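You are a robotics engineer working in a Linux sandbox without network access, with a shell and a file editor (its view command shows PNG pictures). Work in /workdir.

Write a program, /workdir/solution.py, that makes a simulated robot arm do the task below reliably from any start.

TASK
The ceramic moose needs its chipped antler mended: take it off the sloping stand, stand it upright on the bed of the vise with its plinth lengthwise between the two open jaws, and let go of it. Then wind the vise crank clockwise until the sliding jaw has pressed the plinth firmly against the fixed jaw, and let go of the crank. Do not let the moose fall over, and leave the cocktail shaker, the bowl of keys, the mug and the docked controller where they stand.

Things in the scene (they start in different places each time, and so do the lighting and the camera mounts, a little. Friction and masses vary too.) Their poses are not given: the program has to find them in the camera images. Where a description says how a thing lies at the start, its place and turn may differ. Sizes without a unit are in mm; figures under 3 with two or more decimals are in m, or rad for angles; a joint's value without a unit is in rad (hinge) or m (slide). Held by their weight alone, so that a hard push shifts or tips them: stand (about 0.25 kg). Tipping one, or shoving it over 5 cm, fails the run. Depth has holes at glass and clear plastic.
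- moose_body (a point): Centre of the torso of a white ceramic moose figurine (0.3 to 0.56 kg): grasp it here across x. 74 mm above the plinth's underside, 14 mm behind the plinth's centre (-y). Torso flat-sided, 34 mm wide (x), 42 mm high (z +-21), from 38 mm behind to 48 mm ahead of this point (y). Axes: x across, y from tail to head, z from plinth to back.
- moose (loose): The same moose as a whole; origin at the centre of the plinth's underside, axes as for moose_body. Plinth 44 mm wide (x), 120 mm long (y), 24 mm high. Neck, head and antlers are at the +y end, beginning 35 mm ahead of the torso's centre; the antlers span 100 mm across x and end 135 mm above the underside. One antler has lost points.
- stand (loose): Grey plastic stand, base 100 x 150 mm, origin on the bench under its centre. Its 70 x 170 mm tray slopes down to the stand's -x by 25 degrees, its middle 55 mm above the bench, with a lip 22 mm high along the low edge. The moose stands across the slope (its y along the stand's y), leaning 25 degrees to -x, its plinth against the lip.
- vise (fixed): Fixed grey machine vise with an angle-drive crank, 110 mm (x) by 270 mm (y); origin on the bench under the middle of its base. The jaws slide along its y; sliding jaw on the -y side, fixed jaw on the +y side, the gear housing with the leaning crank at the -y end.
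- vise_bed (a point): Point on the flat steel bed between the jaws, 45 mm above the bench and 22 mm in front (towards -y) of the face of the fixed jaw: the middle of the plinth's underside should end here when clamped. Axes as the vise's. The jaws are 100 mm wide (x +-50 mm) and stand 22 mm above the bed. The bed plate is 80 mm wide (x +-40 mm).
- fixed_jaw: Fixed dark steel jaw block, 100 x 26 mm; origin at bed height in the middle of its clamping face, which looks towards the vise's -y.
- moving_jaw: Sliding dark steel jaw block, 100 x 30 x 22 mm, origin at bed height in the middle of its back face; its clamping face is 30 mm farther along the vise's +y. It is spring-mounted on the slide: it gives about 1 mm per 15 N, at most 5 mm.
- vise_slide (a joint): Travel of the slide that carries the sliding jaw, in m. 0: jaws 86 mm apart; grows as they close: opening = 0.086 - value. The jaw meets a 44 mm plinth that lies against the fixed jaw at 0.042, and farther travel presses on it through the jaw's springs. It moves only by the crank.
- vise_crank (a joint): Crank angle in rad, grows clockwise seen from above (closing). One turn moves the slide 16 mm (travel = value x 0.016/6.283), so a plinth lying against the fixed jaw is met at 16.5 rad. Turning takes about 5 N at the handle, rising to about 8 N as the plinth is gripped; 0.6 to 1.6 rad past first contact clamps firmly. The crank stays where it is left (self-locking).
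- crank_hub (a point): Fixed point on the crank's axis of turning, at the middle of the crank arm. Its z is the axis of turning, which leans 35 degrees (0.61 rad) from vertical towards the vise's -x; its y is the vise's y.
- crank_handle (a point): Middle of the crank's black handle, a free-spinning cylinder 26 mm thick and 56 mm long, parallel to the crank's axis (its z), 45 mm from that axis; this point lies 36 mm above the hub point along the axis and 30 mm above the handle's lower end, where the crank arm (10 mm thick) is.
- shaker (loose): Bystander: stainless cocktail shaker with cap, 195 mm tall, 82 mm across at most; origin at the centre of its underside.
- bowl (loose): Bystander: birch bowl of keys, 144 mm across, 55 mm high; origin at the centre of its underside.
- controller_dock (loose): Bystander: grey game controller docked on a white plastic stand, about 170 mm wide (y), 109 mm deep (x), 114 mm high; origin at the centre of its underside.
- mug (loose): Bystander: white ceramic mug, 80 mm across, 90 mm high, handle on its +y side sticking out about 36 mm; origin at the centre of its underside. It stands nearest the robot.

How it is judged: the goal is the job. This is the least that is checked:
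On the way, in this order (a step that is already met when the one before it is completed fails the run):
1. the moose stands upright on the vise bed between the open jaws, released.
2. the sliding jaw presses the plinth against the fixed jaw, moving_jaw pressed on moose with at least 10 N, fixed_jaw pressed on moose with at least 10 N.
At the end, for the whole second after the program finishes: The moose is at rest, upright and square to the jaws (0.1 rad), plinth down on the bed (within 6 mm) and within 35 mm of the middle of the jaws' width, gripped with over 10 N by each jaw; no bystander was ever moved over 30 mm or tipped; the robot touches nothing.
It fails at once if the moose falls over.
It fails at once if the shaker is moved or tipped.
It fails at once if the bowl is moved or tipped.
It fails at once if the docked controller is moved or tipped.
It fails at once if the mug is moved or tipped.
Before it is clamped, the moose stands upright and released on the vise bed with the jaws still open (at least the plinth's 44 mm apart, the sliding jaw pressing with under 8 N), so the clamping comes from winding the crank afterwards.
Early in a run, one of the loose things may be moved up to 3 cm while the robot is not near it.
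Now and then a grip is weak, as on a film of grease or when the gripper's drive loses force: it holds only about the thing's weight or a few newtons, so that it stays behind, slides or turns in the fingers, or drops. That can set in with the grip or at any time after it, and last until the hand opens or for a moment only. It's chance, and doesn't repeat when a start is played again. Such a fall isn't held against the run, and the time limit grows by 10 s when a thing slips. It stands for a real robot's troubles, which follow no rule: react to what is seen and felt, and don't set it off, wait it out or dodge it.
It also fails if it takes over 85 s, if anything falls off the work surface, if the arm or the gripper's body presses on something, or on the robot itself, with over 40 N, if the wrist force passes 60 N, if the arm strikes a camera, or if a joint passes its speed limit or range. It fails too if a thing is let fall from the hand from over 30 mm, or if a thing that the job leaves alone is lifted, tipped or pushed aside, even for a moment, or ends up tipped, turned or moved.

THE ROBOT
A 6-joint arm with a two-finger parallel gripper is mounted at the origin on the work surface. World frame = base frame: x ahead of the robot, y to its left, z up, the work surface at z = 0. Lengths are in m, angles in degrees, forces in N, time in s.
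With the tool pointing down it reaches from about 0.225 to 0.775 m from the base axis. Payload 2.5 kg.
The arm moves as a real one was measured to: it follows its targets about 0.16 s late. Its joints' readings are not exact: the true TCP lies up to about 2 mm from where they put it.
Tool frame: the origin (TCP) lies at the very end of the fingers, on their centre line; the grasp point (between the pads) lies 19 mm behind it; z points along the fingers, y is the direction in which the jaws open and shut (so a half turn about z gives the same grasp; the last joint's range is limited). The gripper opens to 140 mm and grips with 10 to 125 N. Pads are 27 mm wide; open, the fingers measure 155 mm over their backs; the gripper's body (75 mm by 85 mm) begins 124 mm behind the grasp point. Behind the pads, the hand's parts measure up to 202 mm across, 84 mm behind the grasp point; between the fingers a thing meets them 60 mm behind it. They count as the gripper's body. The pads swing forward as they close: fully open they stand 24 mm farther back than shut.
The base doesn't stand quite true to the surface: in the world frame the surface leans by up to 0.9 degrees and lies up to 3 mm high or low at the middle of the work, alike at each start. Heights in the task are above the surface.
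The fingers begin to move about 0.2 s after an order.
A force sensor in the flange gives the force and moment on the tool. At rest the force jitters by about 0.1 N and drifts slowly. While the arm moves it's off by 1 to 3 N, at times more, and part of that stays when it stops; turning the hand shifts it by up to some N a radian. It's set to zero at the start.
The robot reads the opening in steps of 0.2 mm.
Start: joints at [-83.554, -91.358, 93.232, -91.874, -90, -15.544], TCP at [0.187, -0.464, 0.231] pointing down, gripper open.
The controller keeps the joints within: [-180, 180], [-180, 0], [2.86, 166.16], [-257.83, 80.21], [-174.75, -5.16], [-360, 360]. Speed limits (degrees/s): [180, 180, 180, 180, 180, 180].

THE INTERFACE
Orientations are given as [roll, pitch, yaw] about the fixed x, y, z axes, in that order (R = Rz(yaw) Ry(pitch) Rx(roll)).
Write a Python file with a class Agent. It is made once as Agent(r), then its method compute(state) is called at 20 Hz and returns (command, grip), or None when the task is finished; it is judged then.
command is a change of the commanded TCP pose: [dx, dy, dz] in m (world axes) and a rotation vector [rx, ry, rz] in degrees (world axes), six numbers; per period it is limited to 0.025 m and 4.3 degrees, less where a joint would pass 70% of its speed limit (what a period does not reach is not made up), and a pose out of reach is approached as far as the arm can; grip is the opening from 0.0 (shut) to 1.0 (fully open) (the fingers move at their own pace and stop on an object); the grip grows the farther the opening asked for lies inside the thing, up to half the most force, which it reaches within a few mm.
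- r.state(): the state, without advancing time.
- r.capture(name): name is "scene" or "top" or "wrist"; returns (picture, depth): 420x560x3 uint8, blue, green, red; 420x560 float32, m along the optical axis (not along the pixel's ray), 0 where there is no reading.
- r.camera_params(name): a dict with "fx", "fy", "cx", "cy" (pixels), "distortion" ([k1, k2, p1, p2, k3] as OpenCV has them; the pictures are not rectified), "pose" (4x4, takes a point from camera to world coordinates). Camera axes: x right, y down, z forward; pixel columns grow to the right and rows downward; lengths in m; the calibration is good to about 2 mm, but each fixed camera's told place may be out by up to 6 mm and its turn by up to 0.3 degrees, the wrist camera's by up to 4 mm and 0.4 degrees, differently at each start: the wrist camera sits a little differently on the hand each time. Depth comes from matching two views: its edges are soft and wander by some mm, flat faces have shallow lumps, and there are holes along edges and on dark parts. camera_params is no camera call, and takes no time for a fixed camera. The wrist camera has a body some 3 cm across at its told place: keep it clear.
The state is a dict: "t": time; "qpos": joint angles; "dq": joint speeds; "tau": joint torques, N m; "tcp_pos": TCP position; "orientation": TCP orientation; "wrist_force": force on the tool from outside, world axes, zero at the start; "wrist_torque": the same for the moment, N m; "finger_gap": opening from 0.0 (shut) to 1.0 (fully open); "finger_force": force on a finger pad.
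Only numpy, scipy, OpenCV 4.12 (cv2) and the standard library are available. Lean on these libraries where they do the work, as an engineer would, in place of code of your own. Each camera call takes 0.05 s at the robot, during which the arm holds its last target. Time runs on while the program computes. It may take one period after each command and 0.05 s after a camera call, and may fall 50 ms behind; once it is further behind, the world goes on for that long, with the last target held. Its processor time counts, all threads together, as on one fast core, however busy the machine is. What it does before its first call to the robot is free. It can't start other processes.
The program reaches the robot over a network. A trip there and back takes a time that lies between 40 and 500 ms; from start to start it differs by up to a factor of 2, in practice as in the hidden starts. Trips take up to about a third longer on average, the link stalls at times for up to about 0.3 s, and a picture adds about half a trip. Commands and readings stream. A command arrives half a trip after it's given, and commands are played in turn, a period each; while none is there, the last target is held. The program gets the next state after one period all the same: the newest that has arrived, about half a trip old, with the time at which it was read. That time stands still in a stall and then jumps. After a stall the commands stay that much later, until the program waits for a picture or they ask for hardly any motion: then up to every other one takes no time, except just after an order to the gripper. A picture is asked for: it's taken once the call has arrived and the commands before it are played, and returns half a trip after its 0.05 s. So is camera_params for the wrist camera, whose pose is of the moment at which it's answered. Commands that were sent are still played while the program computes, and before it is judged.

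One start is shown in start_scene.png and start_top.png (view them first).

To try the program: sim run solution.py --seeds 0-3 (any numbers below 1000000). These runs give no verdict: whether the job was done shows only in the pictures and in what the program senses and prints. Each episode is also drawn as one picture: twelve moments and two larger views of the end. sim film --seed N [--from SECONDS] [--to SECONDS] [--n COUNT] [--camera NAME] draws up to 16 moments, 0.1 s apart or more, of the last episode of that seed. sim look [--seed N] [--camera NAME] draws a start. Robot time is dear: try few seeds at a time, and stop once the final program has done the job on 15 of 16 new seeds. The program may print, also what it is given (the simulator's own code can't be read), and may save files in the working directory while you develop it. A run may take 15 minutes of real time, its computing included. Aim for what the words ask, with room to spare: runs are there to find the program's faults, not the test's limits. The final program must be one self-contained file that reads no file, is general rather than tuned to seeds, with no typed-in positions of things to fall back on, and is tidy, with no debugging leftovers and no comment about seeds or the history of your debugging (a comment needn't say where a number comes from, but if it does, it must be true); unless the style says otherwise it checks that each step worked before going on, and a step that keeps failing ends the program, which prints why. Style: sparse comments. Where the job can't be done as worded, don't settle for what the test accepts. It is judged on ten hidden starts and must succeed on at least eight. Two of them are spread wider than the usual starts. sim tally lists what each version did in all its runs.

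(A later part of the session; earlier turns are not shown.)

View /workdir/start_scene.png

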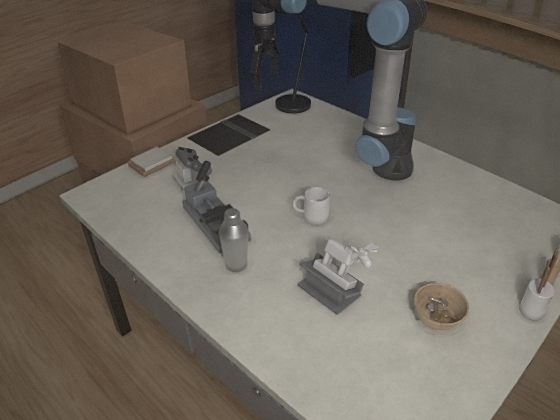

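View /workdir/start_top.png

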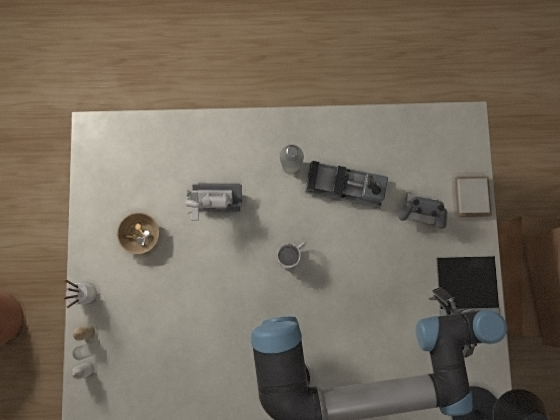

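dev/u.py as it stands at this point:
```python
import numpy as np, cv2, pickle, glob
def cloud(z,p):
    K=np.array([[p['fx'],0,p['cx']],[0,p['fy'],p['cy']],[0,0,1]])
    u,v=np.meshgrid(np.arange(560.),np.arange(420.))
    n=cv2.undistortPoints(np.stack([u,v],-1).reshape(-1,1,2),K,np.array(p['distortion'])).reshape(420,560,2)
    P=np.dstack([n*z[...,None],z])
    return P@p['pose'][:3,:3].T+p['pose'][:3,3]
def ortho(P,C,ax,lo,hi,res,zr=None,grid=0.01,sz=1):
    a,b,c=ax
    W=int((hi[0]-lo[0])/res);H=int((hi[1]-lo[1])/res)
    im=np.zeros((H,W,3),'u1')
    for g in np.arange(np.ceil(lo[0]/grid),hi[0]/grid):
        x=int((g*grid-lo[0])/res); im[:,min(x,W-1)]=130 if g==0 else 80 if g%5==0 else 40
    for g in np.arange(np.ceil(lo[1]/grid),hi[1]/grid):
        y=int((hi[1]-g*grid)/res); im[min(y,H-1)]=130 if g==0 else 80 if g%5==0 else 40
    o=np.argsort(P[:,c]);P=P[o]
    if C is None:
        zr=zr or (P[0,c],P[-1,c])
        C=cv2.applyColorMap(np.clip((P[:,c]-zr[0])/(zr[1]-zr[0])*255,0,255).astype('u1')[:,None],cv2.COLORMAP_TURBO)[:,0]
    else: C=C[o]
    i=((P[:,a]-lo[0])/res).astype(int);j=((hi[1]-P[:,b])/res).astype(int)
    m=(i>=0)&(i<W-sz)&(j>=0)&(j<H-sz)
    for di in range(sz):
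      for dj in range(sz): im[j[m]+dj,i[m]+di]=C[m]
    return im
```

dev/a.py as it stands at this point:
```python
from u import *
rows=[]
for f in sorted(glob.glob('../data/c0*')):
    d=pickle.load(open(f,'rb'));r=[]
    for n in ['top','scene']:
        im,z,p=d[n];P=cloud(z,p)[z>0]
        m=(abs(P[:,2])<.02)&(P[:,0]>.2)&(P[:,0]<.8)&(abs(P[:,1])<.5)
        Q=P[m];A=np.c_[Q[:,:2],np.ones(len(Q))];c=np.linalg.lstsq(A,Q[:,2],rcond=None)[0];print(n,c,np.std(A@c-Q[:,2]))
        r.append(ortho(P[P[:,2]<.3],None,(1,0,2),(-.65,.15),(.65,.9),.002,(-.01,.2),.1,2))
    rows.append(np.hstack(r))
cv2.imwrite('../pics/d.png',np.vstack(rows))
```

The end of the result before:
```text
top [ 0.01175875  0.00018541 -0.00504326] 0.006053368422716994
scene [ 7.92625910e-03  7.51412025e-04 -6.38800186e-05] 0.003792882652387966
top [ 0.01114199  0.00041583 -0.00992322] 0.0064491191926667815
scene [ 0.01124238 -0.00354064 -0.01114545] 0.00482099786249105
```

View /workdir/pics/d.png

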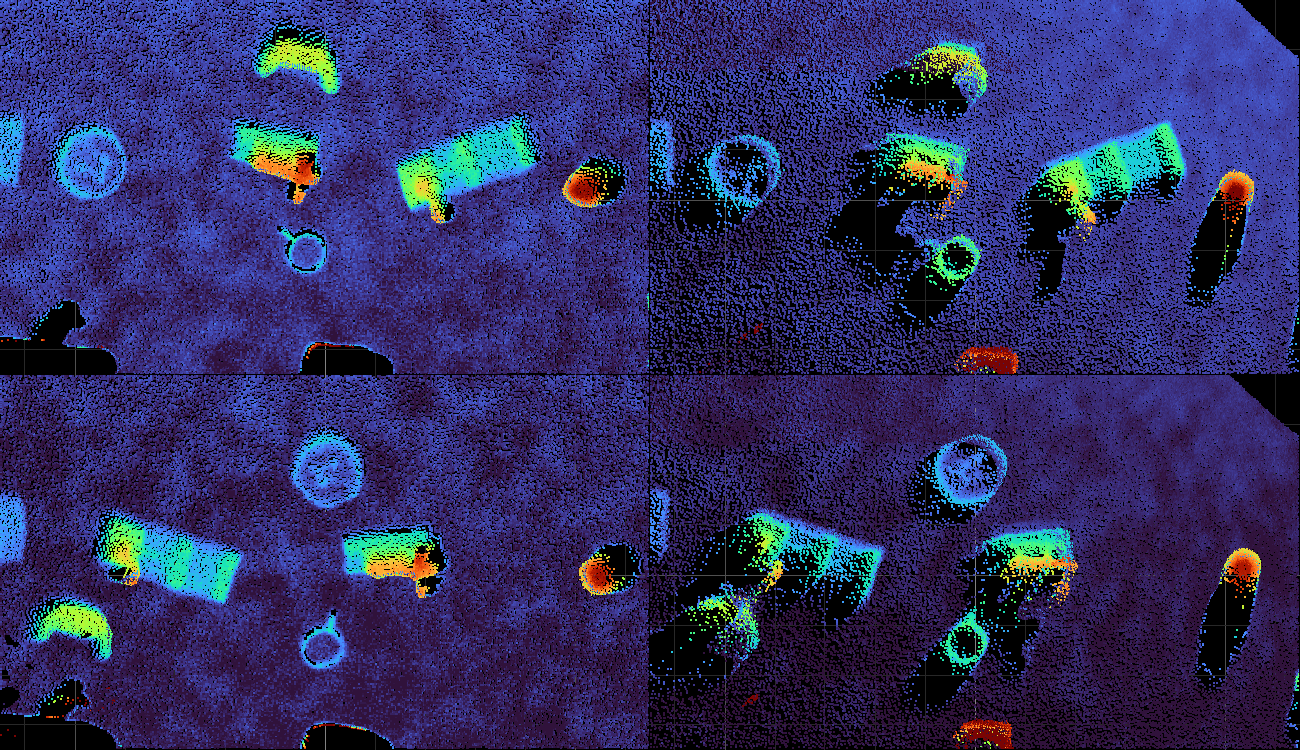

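```bash
cd /workdir; cat > dev/cap1.py <<'E'
import numpy as np, pickle, time, os
from scipy.spatial.transform import Rotation as Rot
def rz(a): return Rot.from_euler('z',a,degrees=True)
def ry(a): return Rot.from_euler('y',a,degrees=True)
def rx(a): return Rot.from_euler('x',a,degrees=True)
DOWN=rx(180)
class Agent:
    def __init__(s,r):
        s.r=r; s.g=None; s.grip=1.; s.log=[]
    def compute(s,st):
        s.st=st; s.log.append(st)
        if s.g is None:
            s.p=st['tcp_pos'].copy(); s.R=Rot.from_euler('xyz',st['orientation'],degrees=True); s.g=s.run()
        return next(s.g,None)
    def move(s,p,R,v=.3,w=60):
        p0,R0=s.p,s.R; rv=(R*R0.inv()).as_rotvec()
        n=int(max(np.linalg.norm(p-p0)/v,np.degrees(np.linalg.norm(rv))/w,.3)*1.57*20)+1
        for i in range(1,n+1):
            u=.5-.5*np.cos(np.pi*i/n); pp=p0+u*(p-p0); RR=Rot.from_rotvec(u*rv)*R0
            c=np.r_[pp-s.p,(RR*s.R.inv()).as_rotvec(degrees=True)]; s.p,s.R=pp,RR
            yield c,s.grip
    def wait(s,n):
        for i in range(n): yield np.zeros(6),s.grip
    def shot(s,tag):
        yield from s.wait(12)
        im,z=s.r.capture('wrist');p=s.r.camera_params('wrist');st=s.r.state()
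        print(tag,st['t'],(st['tcp_pos']-s.p).round(4),st['qpos'].round(0),st['wrist_force'].round(1))
        s.d.append((tag,im,z,p,st))
    def run(s):
        s.d=[]
        sd=0 if s.r.camera_params('top')['pose'][0,3]>.24 else 1
        V,vy,M,my=[((.574,.284),-19,(.59,-.1),10),((.534,-.31),18,(.544,.126),-3)][sd]
        yield from s.shot('start')
        yield from s.move(s.p+[0.1,0,.07],s.R)
        def look(c,yaw,tyaw,tilt,d,tag,z):
            R=rz(yaw)*ry(tilt)*rz(tyaw)*DOWN
            yield from s.move(np.r_[c,z]-R.apply([0,0,d]),R)
            yield from s.shot(tag)
        for ty,tl in [(-90,0),(-90,-30),(0,-30),(0,0),(90,-20),(90,10)]:
            yield from look(np.array(V),vy,ty,tl,.17,'vise',.08)
        for ty,tl in [(90,0),(90,-25),(0,-40),(0,10),(-90,10),(-90,-25)]:
            yield from look(np.array(M),my,ty,tl,.13,'moose',.12)
        for g in (.5,.24,.18,0):
            s.grip=g
            yield from s.wait(20)
            yield from s.shot('grip')
        pickle.dump((s.d,s.log),open('/workdir/data/c1_%d.pkl'%sd,'wb'))
E
sim run dev/cap1.py --seeds 0-1; cd dev; cat > a.py <<'E'
from u import *
d,_=pickle.load(open('../data/c1_0.pkl','rb'))
ims=[x[1] for x in d[1:]]
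ims=ims[:14]+ims[15:]
cv2.imwrite('../pics/d.png',np.vstack([np.hstack(ims[i:i+3]) for i in range(0,15,3)]))
E
python3 a.py
```

View /workdir/pics/d.png

```text
seed 0: ran (43.53 s)
  peaks (forces smoothed over 0.04 s; joint_speed as a share of its limit): {'wrist_N': 2.21, 'joint_speed': 0.46}
  printed:
    start 0.925 [ 0. -0.  0.] [-84. -91.  93. -92. -90. -16.] [ 0.   0.1 -0.1]
    vise 6.7667 [-0.  0.  0.] [ 14. -71.  67. -86. -90. 123.] [ 4.8 -3.  -0.4]
    vise 8.5083 [ 0. -0.  0.] [  32.  -90.  104. -124. -113.  137.] [ 4.9 -2.7  2.1]
    vise 11.85 [-0. -0. -0.] [  32.  -90.  104. -124. -113.   47.] [-5.8 -2.2 -3.7]
    vise 13.6167 [ 0. -0.  0.] [ 14. -71.  67. -86. -90.  33.] [-6.8 -1.5 -0.1]
    vise 17.025 [ 0. -0.  0.] [  25.  -86.   93. -112. -104.  -47.] [ -7.6 -13.2  -1.6]
    vise 18.7917 [ 0. -0.  0.] [ 10. -61.  51. -71. -85. -61.] [ -8.1 -13.3   0.4]
    moose 21.7417 [-0. -0.  0.] [ -23.  -78.   75.  -88.  -90. -123.] [ -5.  -15.3   0.1]
    moose 23.3917 [-0. -0.  0.] [ -38. -102.  111. -116.  -72. -135.] [ -4.  -15.3  -2. ]
    moose 26.7417 [ 0. -0.  0.] [ -52. -114.  129. -127.  -55.  -55.] [-7.2 -4.5 -4.5]
    moose 29.1083 [-0. -0.  0.] [-19. -66.  58. -74. -95. -28.] [-9.4 -4.8  1.2]
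    moose 32.4833 [-0. -0.  0.] [-19. -66.  58. -74. -95.  62.] [ 1.2 -0.3 -0.9]
    moose 34.375 [ 0. -0.  0.] [ -38. -102.  111. -116.  -72.   45.] [ 1.7 -0.3  1.9]
    grip 36.3417 [ 0. -0.  0.] [ -38. -102.  111. -116.  -72.   45.] [ 1.8 -0.4  2. ]
    grip 38.2917 [-0. -0.  0.] [ -38. -102.  111. -116.  -72.   45.] [ 1.8 -0.2  2.1]
    grip 40.2417 [ 0. -0.  0.] [ -38. -102.  111. -116.  -72.   45.] [ 1.7 -0.3  2. ]
    grip 42.1833 [-0. -0.  0.] [ -38. -102.  111. -116.  -72.   45.] [ 1.6 -0.6  2.2]
seed 1: ran (41.92 s, 0.06 s of it while the program computed)
  peaks (forces smoothed over 0.04 s; joint_speed as a share of its limit): {'wrist_N': 1.66, 'joint_speed': 0.45}
  printed:
    start 0.9333 [-0. -0.  0.] [-84. -91.  93. -92. -90. -16.] [-0.2  0.3 -0. ]
    vise 4.1417 [-0.  0. -0.] [-43. -75.  72. -87. -90.  29.] [-0.2  0.5 -0.2]
    vise 5.9333 [-0.  0.  0.] [ -69.  -93.  102. -101.  -60.    3.] [-2.1 -0.7  0.3]
    vise 9.3333 [ 0.  0. -0.] [ -69.  -93.  102. -101.  -60.  -87.] [-1.1  6.9  2.3]
    vise 11.125 [-0. -0. -0.] [-43. -75.  72. -87. -90. -61.] [ 1.7  7.7 -0.1]
    vise 14.575 [-0. -0. -0.] [ -60.  -89.   94.  -99.  -70. -167.] [-7.1  9.2 -1. ]
    vise 16.375 [ 0. -0. -0.] [ -36.  -65.   58.  -77.  -98. -143.] [-6.1  9.3  0.5]
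    moose 19.6083 [-0.  0. -0.] [ -1. -83.  82. -89. -90. -88.] [-4.2  9.1  0.1]
    moose 21.3 [-0.  0.  0.] [   0. -108.  117. -124.  -91.  -87.] [-6.   9.4 -0.6]
    moose 24.6917 [0. 0. 0.] [   2. -119.  136. -147.  -93.    4.] [-1.6  5.9  2.2]
    moose 27.15 [-0.  0. -0.] [ -1. -71.  66. -74. -90.   2.] [ 2.6  5.3 -1.2]
    moose 30.5417 [-0.  0.  0.] [ -1. -71.  66. -74. -90.  92.] [-1.5 -1.  -0.4]
    moose 32.475 [0. 0. 0.] [   0. -108.  117. -124.  -91.   93.] [-3.7 -0.6  0.4]
    grip 34.475 [-0.  0. -0.] [   0. -108.  117. -124.  -91.   93.] [-3.9 -0.4  0.2]
    grip 36.4583 [0. 0. 0.] [   0. -108.  117. -124.  -91.   93.] [-4.  -0.5  0.6]
    grip 38.45 [-0.  0. -0.] [   0. -108.  117. -124.  -91.   93.] [-4.  -0.7  0.5]
    grip 40.4917 [ 0.  0. -0.] [   0. -108.  117. -124.  -91.   93.] [-3.8 -0.5  0.3]
seed 0 drawn, picture: /workdir/pics/film_4_0.png
seed 1 drawn, picture: /workdir/pics/film_4_1.png
2 run
```

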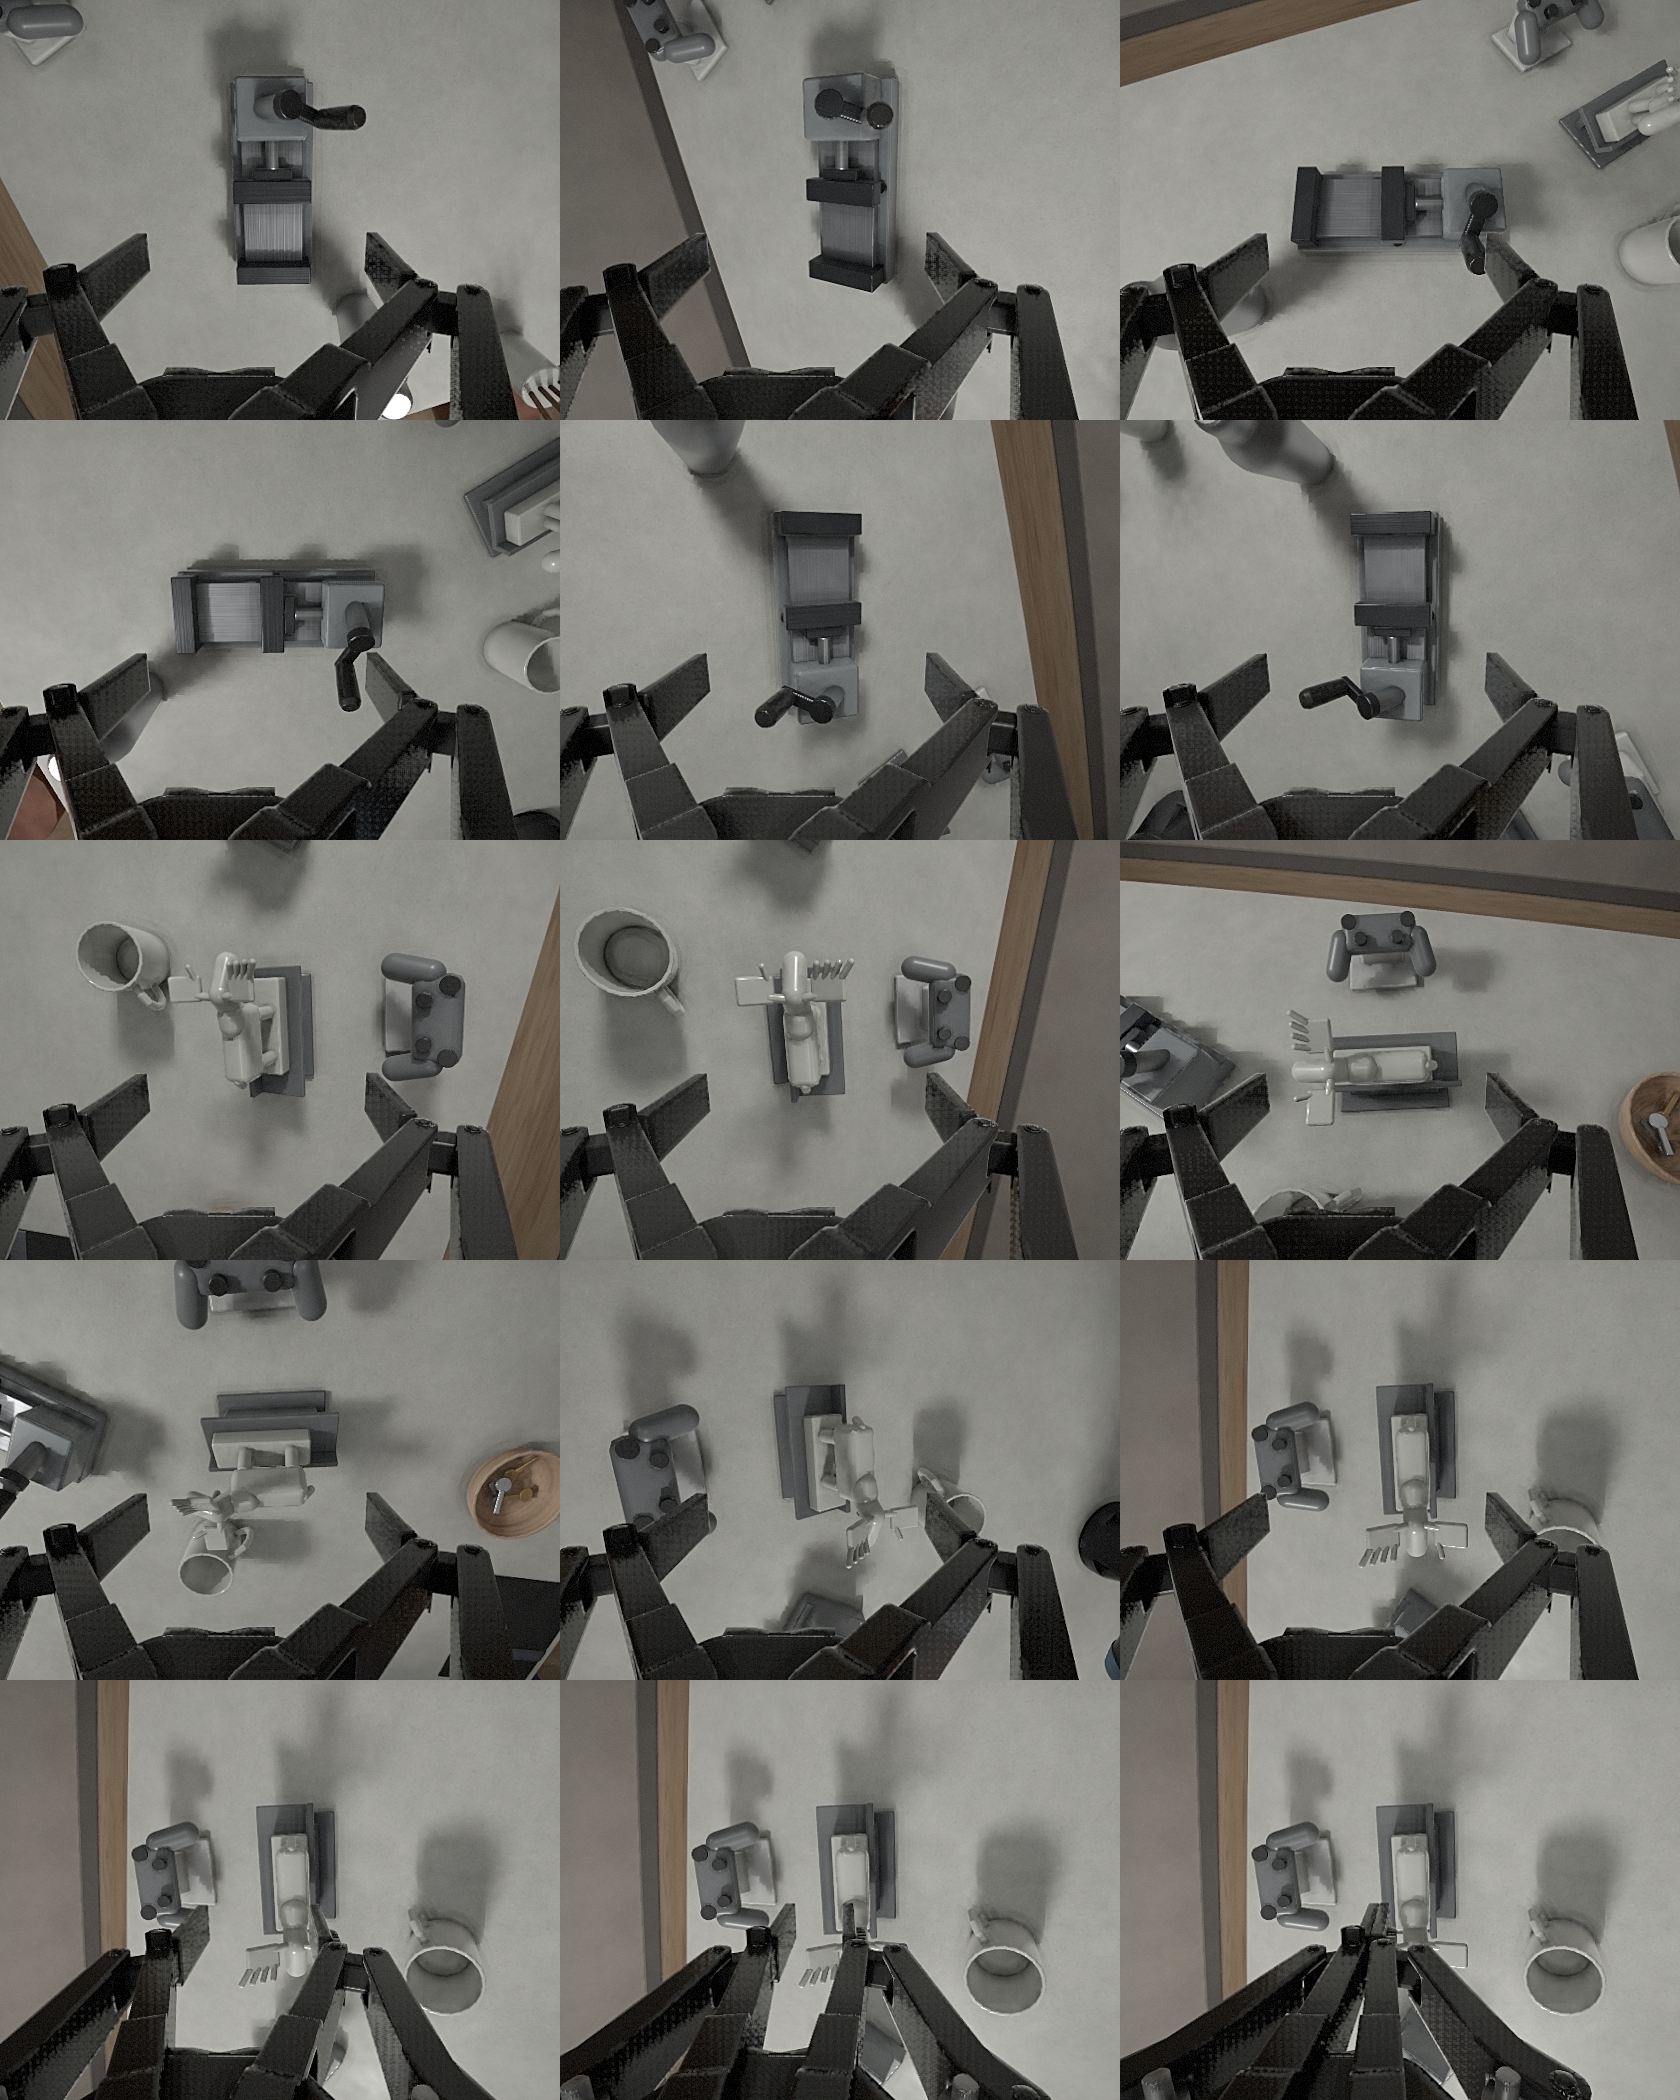

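```bash
cd /workdir/dev; cat >> u.py <<'E'
from scipy.spatial.transform import Rotation as Rot
def T(R,p):
    M=np.eye(4);M[:3,:3]=R.as_matrix();M[:3,3]=p;return M
def tool(st): return T(Rot.from_euler('xyz',st['orientation'],degrees=True),st['tcp_pos'])
def ap(M,P): return P@M[:3,:3].T+M[:3,3]
inv=np.linalg.inv
E
cat > a.py <<'E'
from u import *
from scipy.spatial import cKDTree
from scipy.optimize import least_squares
np.set_printoptions(precision=4,suppress=True)
out={}
for sd in (0,1):
    d,_=pickle.load(open('../data/c1_%d.pkl'%sd,'rb'))
    X=inv(tool(d[1][4]))@d[1][3]['pose'];print(X)
    views=[]
    for tag,im,z,p,st in d[1:13]:
        q=dict(p,pose=np.eye(4));P=cloud(z,q)
        N=np.cross(np.roll(P,-2,0)-np.roll(P,2,0),np.roll(P,-2,1)-np.roll(P,2,1));N/=np.linalg.norm(N,axis=2,keepdims=True)+1e-12
        ok=cv2.erode((z>.24).astype('u1'),np.ones((5,5)))>0
        W=ap(p['pose'],P);ok&=(W[...,2]>-.02)&(z<.6)&(W[...,0]<.8)
        ok&=(W[...,2]>.02)|(np.random.rand(420,560)<.05)
        views.append((P[ok],N[ok],p['pose']))
    x=np.zeros(6)
    for it in range(8):
        D=T(Rot.from_rotvec(x[3:]),x[:3]);Ws=[ap(v[2]@D,v[0]) for v in views];tr=[cKDTree(w) for w in Ws]
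        pr=[]
        for i in range(12):
            for j in range(12):
                if i==j or i//6!=j//6: continue
                a=np.arange(0,len(Ws[i]),15);dd,b=tr[j].query(Ws[i][a],distance_upper_bound=.006 if it<4 else .003);m=np.isfinite(dd);a=a[m];b=b[m]
                n=views[j][1][b]@views[j][2][:3,:3].T;m=((views[i][1][a]@views[i][2][:3,:3].T)*n).sum(1)>.9
                pr.append((i,j,a[m],b[m],n[m]))
        def f(x):
            D=T(Rot.from_rotvec(x[3:]),x[:3])
            return np.concatenate([((ap(views[i][2]@D,views[i][0][a])-ap(views[j][2]@D,views[j][0][b]))*n).sum(1) for i,j,a,b,n in pr])
        s=least_squares(f,x,loss='soft_l1',f_scale=.001);x=s.x
    print(x[:3]*1e3,np.degrees(x[3:]),np.std(s.fun))
    out[sd]=T(Rot.from_rotvec(x[3:]),x[:3])
    for tag,im,z,p,st in d[1:13]:
        W=cloud(z,dict(p,pose=p['pose']@out[sd]))[z>.24];Q=W[(abs(W[:,2])<.008)&(W[:,0]<.8)]
        A=np.c_[Q[:,:2]-[.55,0],np.ones(len(Q))];c=np.linalg.lstsq(A,Q[:,2],rcond=None)[0];print(c,np.std(A@c-Q[:,2]))
pickle.dump(out,open('../data/cal.pkl','wb'))
E
python3 a.py
```

```text
[[ 0.0012 -0.9762 -0.2168  0.0713]
 [ 1.      0.0013 -0.0002  0.0206]
 [ 0.0005 -0.2168  0.9762 -0.2234]
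 [ 0.      0.      0.      1.    ]]
[-1.257  -2.8328  2.3884] [0.0624 0.1558 0.9569] 0.0008122435257077387
[ 0.0122  0.001  -0.0006] 0.001014367675739926
[ 0.0119  0.0008 -0.0011] 0.0010502269601890498
[ 0.011  -0.0002 -0.0008] 0.0013109026847021924
[ 0.0117  0.0001 -0.0002] 0.0012453641677396612
[ 0.0118 -0.0002 -0.0007] 0.0010991900585648575
[ 0.0124 -0.0001 -0.    ] 0.0011058259794891033
[ 0.0137 -0.0006  0.0003] 0.0011952193954418652
[0.0129 0.0004 0.0006] 0.0014346500779795555
[ 0.0135 -0.0002  0.0007] 0.0012474446499668456
[ 0.0123 -0.001   0.0004] 0.0012230467168061108
[0.0131 0.0007 0.0005] 0.001138535453880438
[0.0138 0.0007 0.0005] 0.0011941227926670636
[[ 0.0012 -0.9762 -0.2168  0.0714]
 [ 1.      0.0013 -0.0002  0.0206]
 [ 0.0005 -0.2168  0.9762 -0.2234]
 [ 0.      0.      0.      1.    ]]
[ 3.5849 -1.6647 -0.4889] [ 0.1071 -0.1036  0.9138] 0.0008238286341892095
[ 0.0137 -0.0025  0.0002] 0.0013228554579749465
[ 0.015  -0.0014  0.0009] 0.0012133402119641548
[ 0.014  -0.0007  0.0011] 0.0011886064614544509
[ 0.0128 -0.0007  0.0008] 0.0012972528250659785
[ 0.0141 -0.002   0.0005] 0.0011099166003545134
[ 0.0139 -0.0022  0.0002] 0.0011057463547658243
[ 0.0124  0.0002 -0.0002] 0.001121689785416499
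[ 0.0119  0.     -0.0004] 0.0013504993367994397
[ 0.0109  0.0006 -0.0006] 0.0015812142152972883
[ 0.0126  0.0007 -0.0001] 0.0012245943683312584
[ 0.0129  0.0002 -0.    ] 0.0012920228006028012
[ 0.0126 -0.0003 -0.0003] 0.0016113944411539909
```

```bash
cd /workdir/dev; cat > a.py <<'E'
from u import *
cal=pickle.load(open('../data/cal.pkl','rb'))
rows=[]
for sd in (0,1):
    d,_=pickle.load(open('../data/c1_%d.pkl'%sd,'rb'))
    X=inv(tool(d[1][4]))@d[1][3]['pose']
    r=[]
    for k,D in ((1,np.eye(4)),(1,cal[sd]),(14,cal[sd])):
        tag,im,z,p,st=d[k]
        P=cloud(z,dict(p,pose=X@D))[(z>0)&(z<.26)]
        r.append(np.vstack([ortho(P*[1,1,-1],None,(1,0,2),(-.11,-.04),(.11,.04),.0004,(0,.12)),ortho(P*[1,1,-1],None,(1,2,0),(-.11,-.01),(.11,.14),.0004,(-.02,.03))]))
    rows.append(np.hstack(r))
cv2.imwrite('../pics/d.png',np.vstack(rows))
rows=[]
for sd in (0,1):
    d,_=pickle.load(open('../data/c1_%d.pkl'%sd,'rb'))
    V,vy,M,my=[((.574,.284),-19,(.59,-.1),10),((.534,-.31),18,(.544,.126),-3)][sd]
    F=T(Rot.from_euler('y',-.0125)*Rot.from_euler('z',vy,degrees=True),[*V,0])
    P=np.vstack([ap(inv(F),cloud(z,dict(p,pose=p['pose']@cal[sd]))[z>.24]) for tag,im,z,p,st in d[1:7]])
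    P=P[(abs(P[:,0])<.11)&(abs(P[:,1])<.17)]
    rows.append(np.vstack([ortho(P,None,(1,0,2),(-.17,-.11),(.17,.08),.0004,(0,.18)),ortho(P[abs(P[:,0])<.03],None,(1,2,0),(-.17,-.01),(.17,.19),.0004),ortho(P[P[:,1]<-.05],None,(0,2,1),(-.17,-.01),(.17,.19),.0004)]))
cv2.imwrite('../pics/m.png',np.hstack(rows))
E
python3 a.py
```

View /workdir/pics/d.png

View /workdir/pics/m.png

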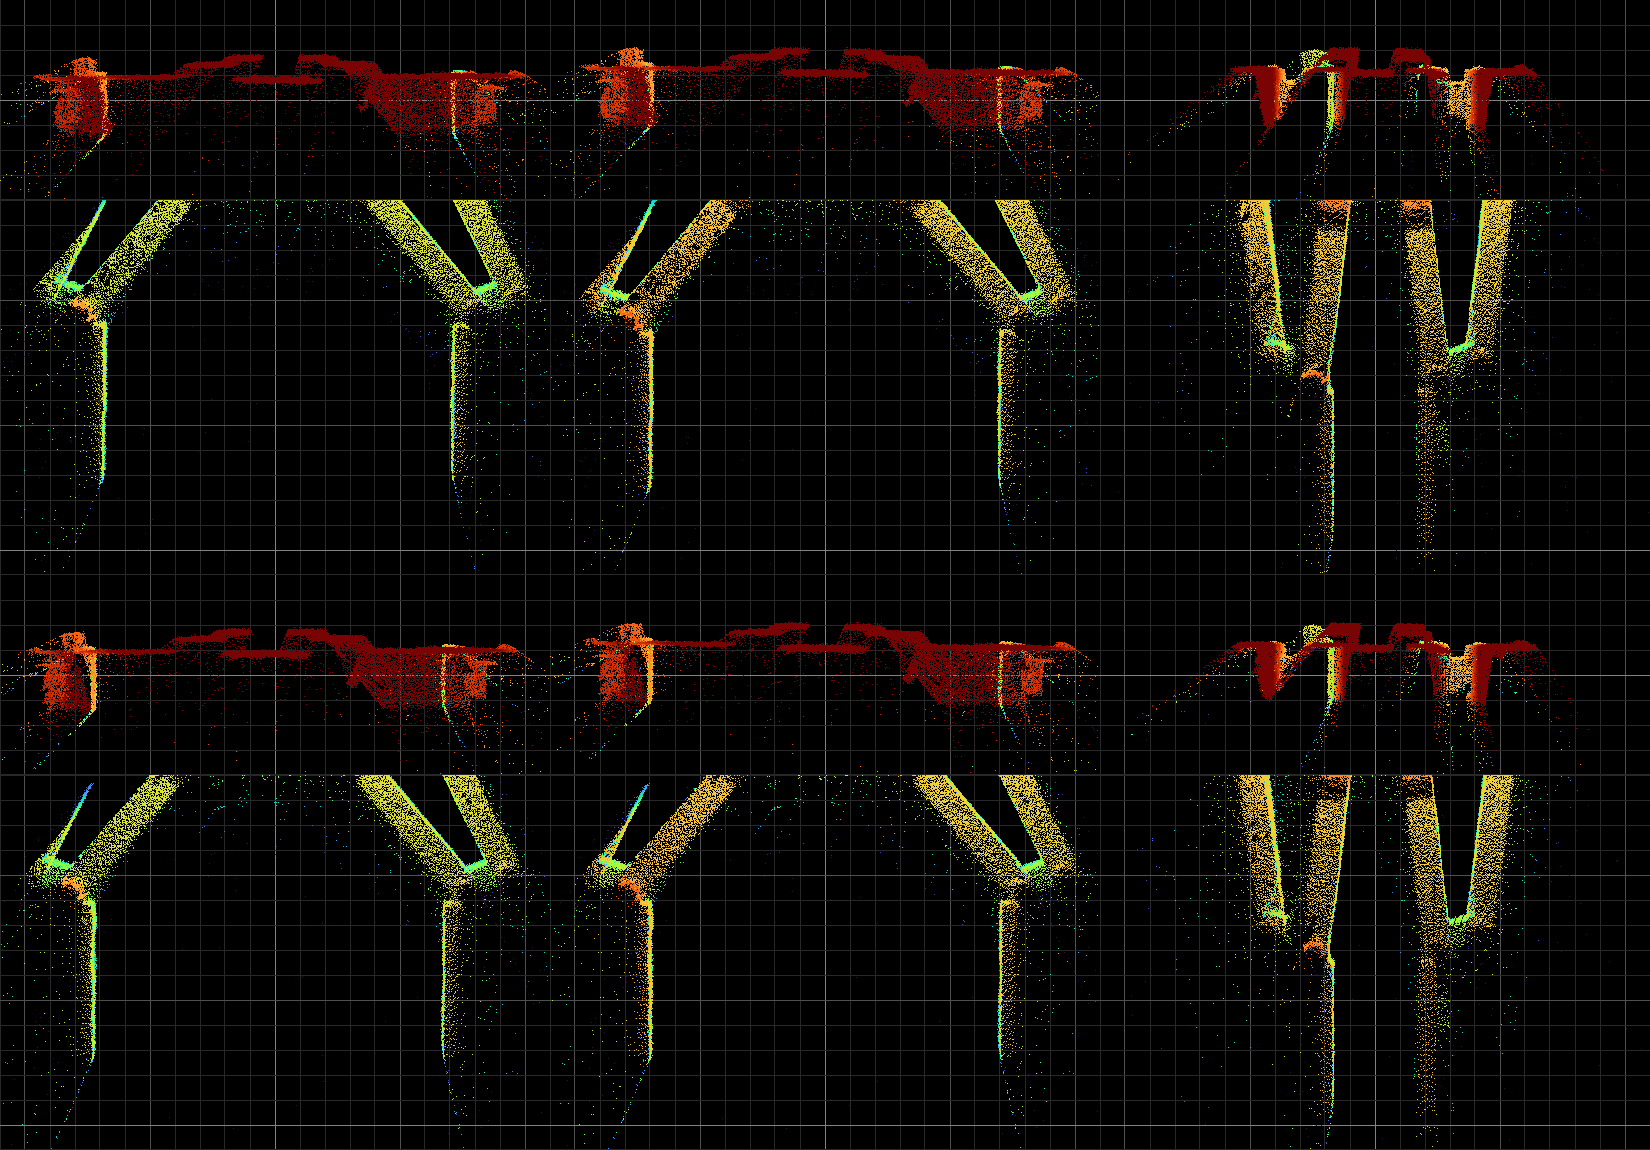

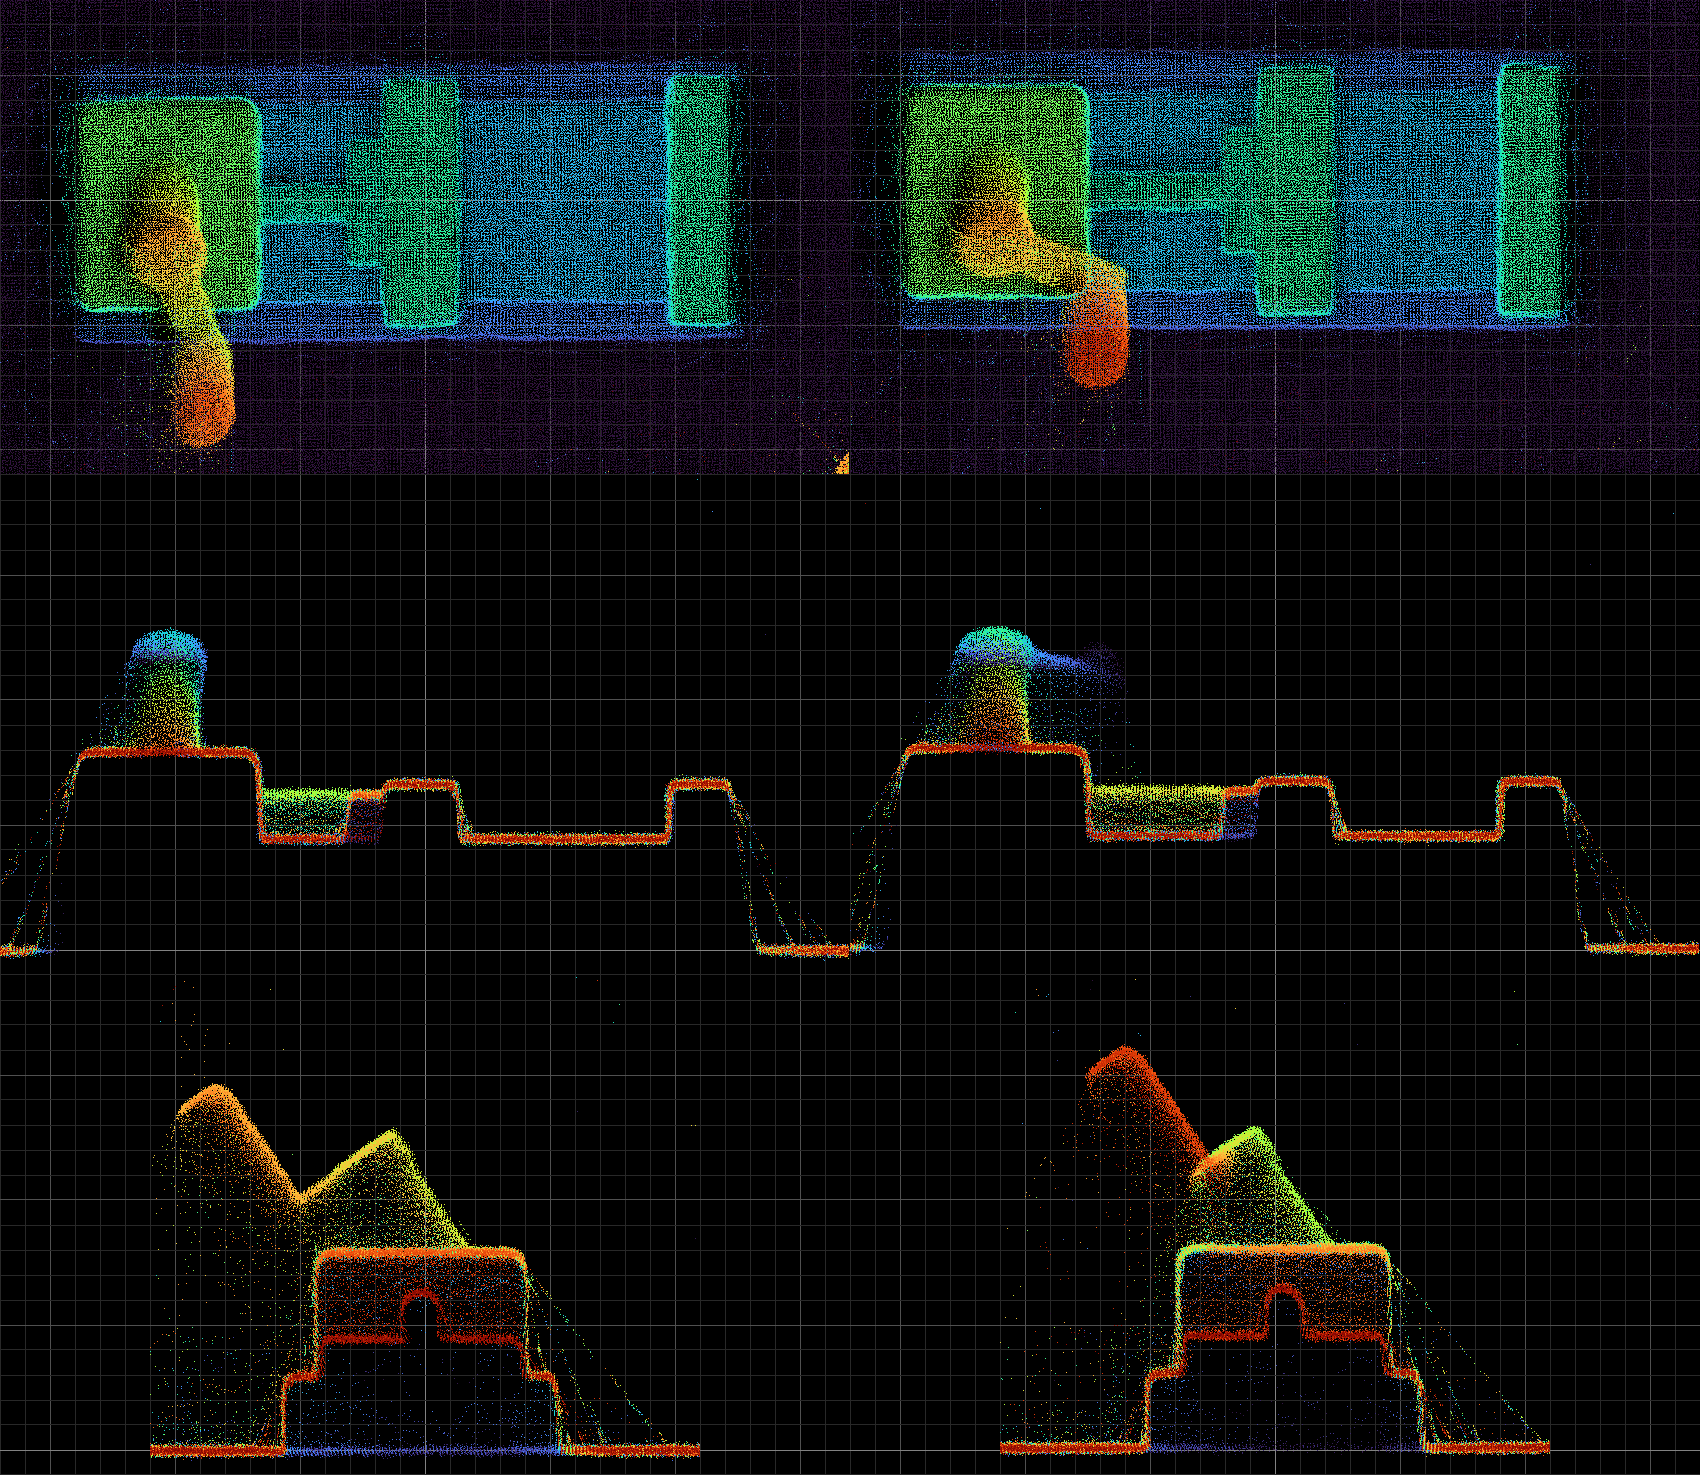

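```bash
cd /workdir/dev; cat > a.py <<'E'
from u import *
cal=pickle.load(open('../data/cal.pkl','rb'))
rows=[]
for sd in (0,1):
    d,_=pickle.load(open('../data/c1_%d.pkl'%sd,'rb'))
    V,vy,M,my=[((.574,.284),-19,(.59,-.1),10),((.534,-.31),18,(.544,.126),-3)][sd]
    F=T(Rot.from_euler('y',-.0125)*Rot.from_euler('z',my,degrees=True),[*M,0])@T(Rot.from_euler('y',-25,degrees=True),[0,0,.055])
    P=np.vstack([ap(inv(F),cloud(z,dict(p,pose=p['pose']@cal[sd]))[z>.24]) for tag,im,z,p,st in d[7:13]])
    P=P[(abs(P[:,0])<.08)&(abs(P[:,1])<.12)]
    rows.append(np.vstack([ortho(P,None,(1,0,2),(-.12,-.08),(.12,.08),.0003,(0,.14)),ortho(P,None,(1,2,0),(-.12,-.01),(.12,.15),.0003,(-.03,.06)),ortho(P*[1,-1,1],None,(0,2,1),(-.12,-.05),(.12,.15),.0003)]))
cv2.imwrite('../pics/m.png',np.hstack(rows))
E
python3 a.py
```

View /workdir/pics/m.png

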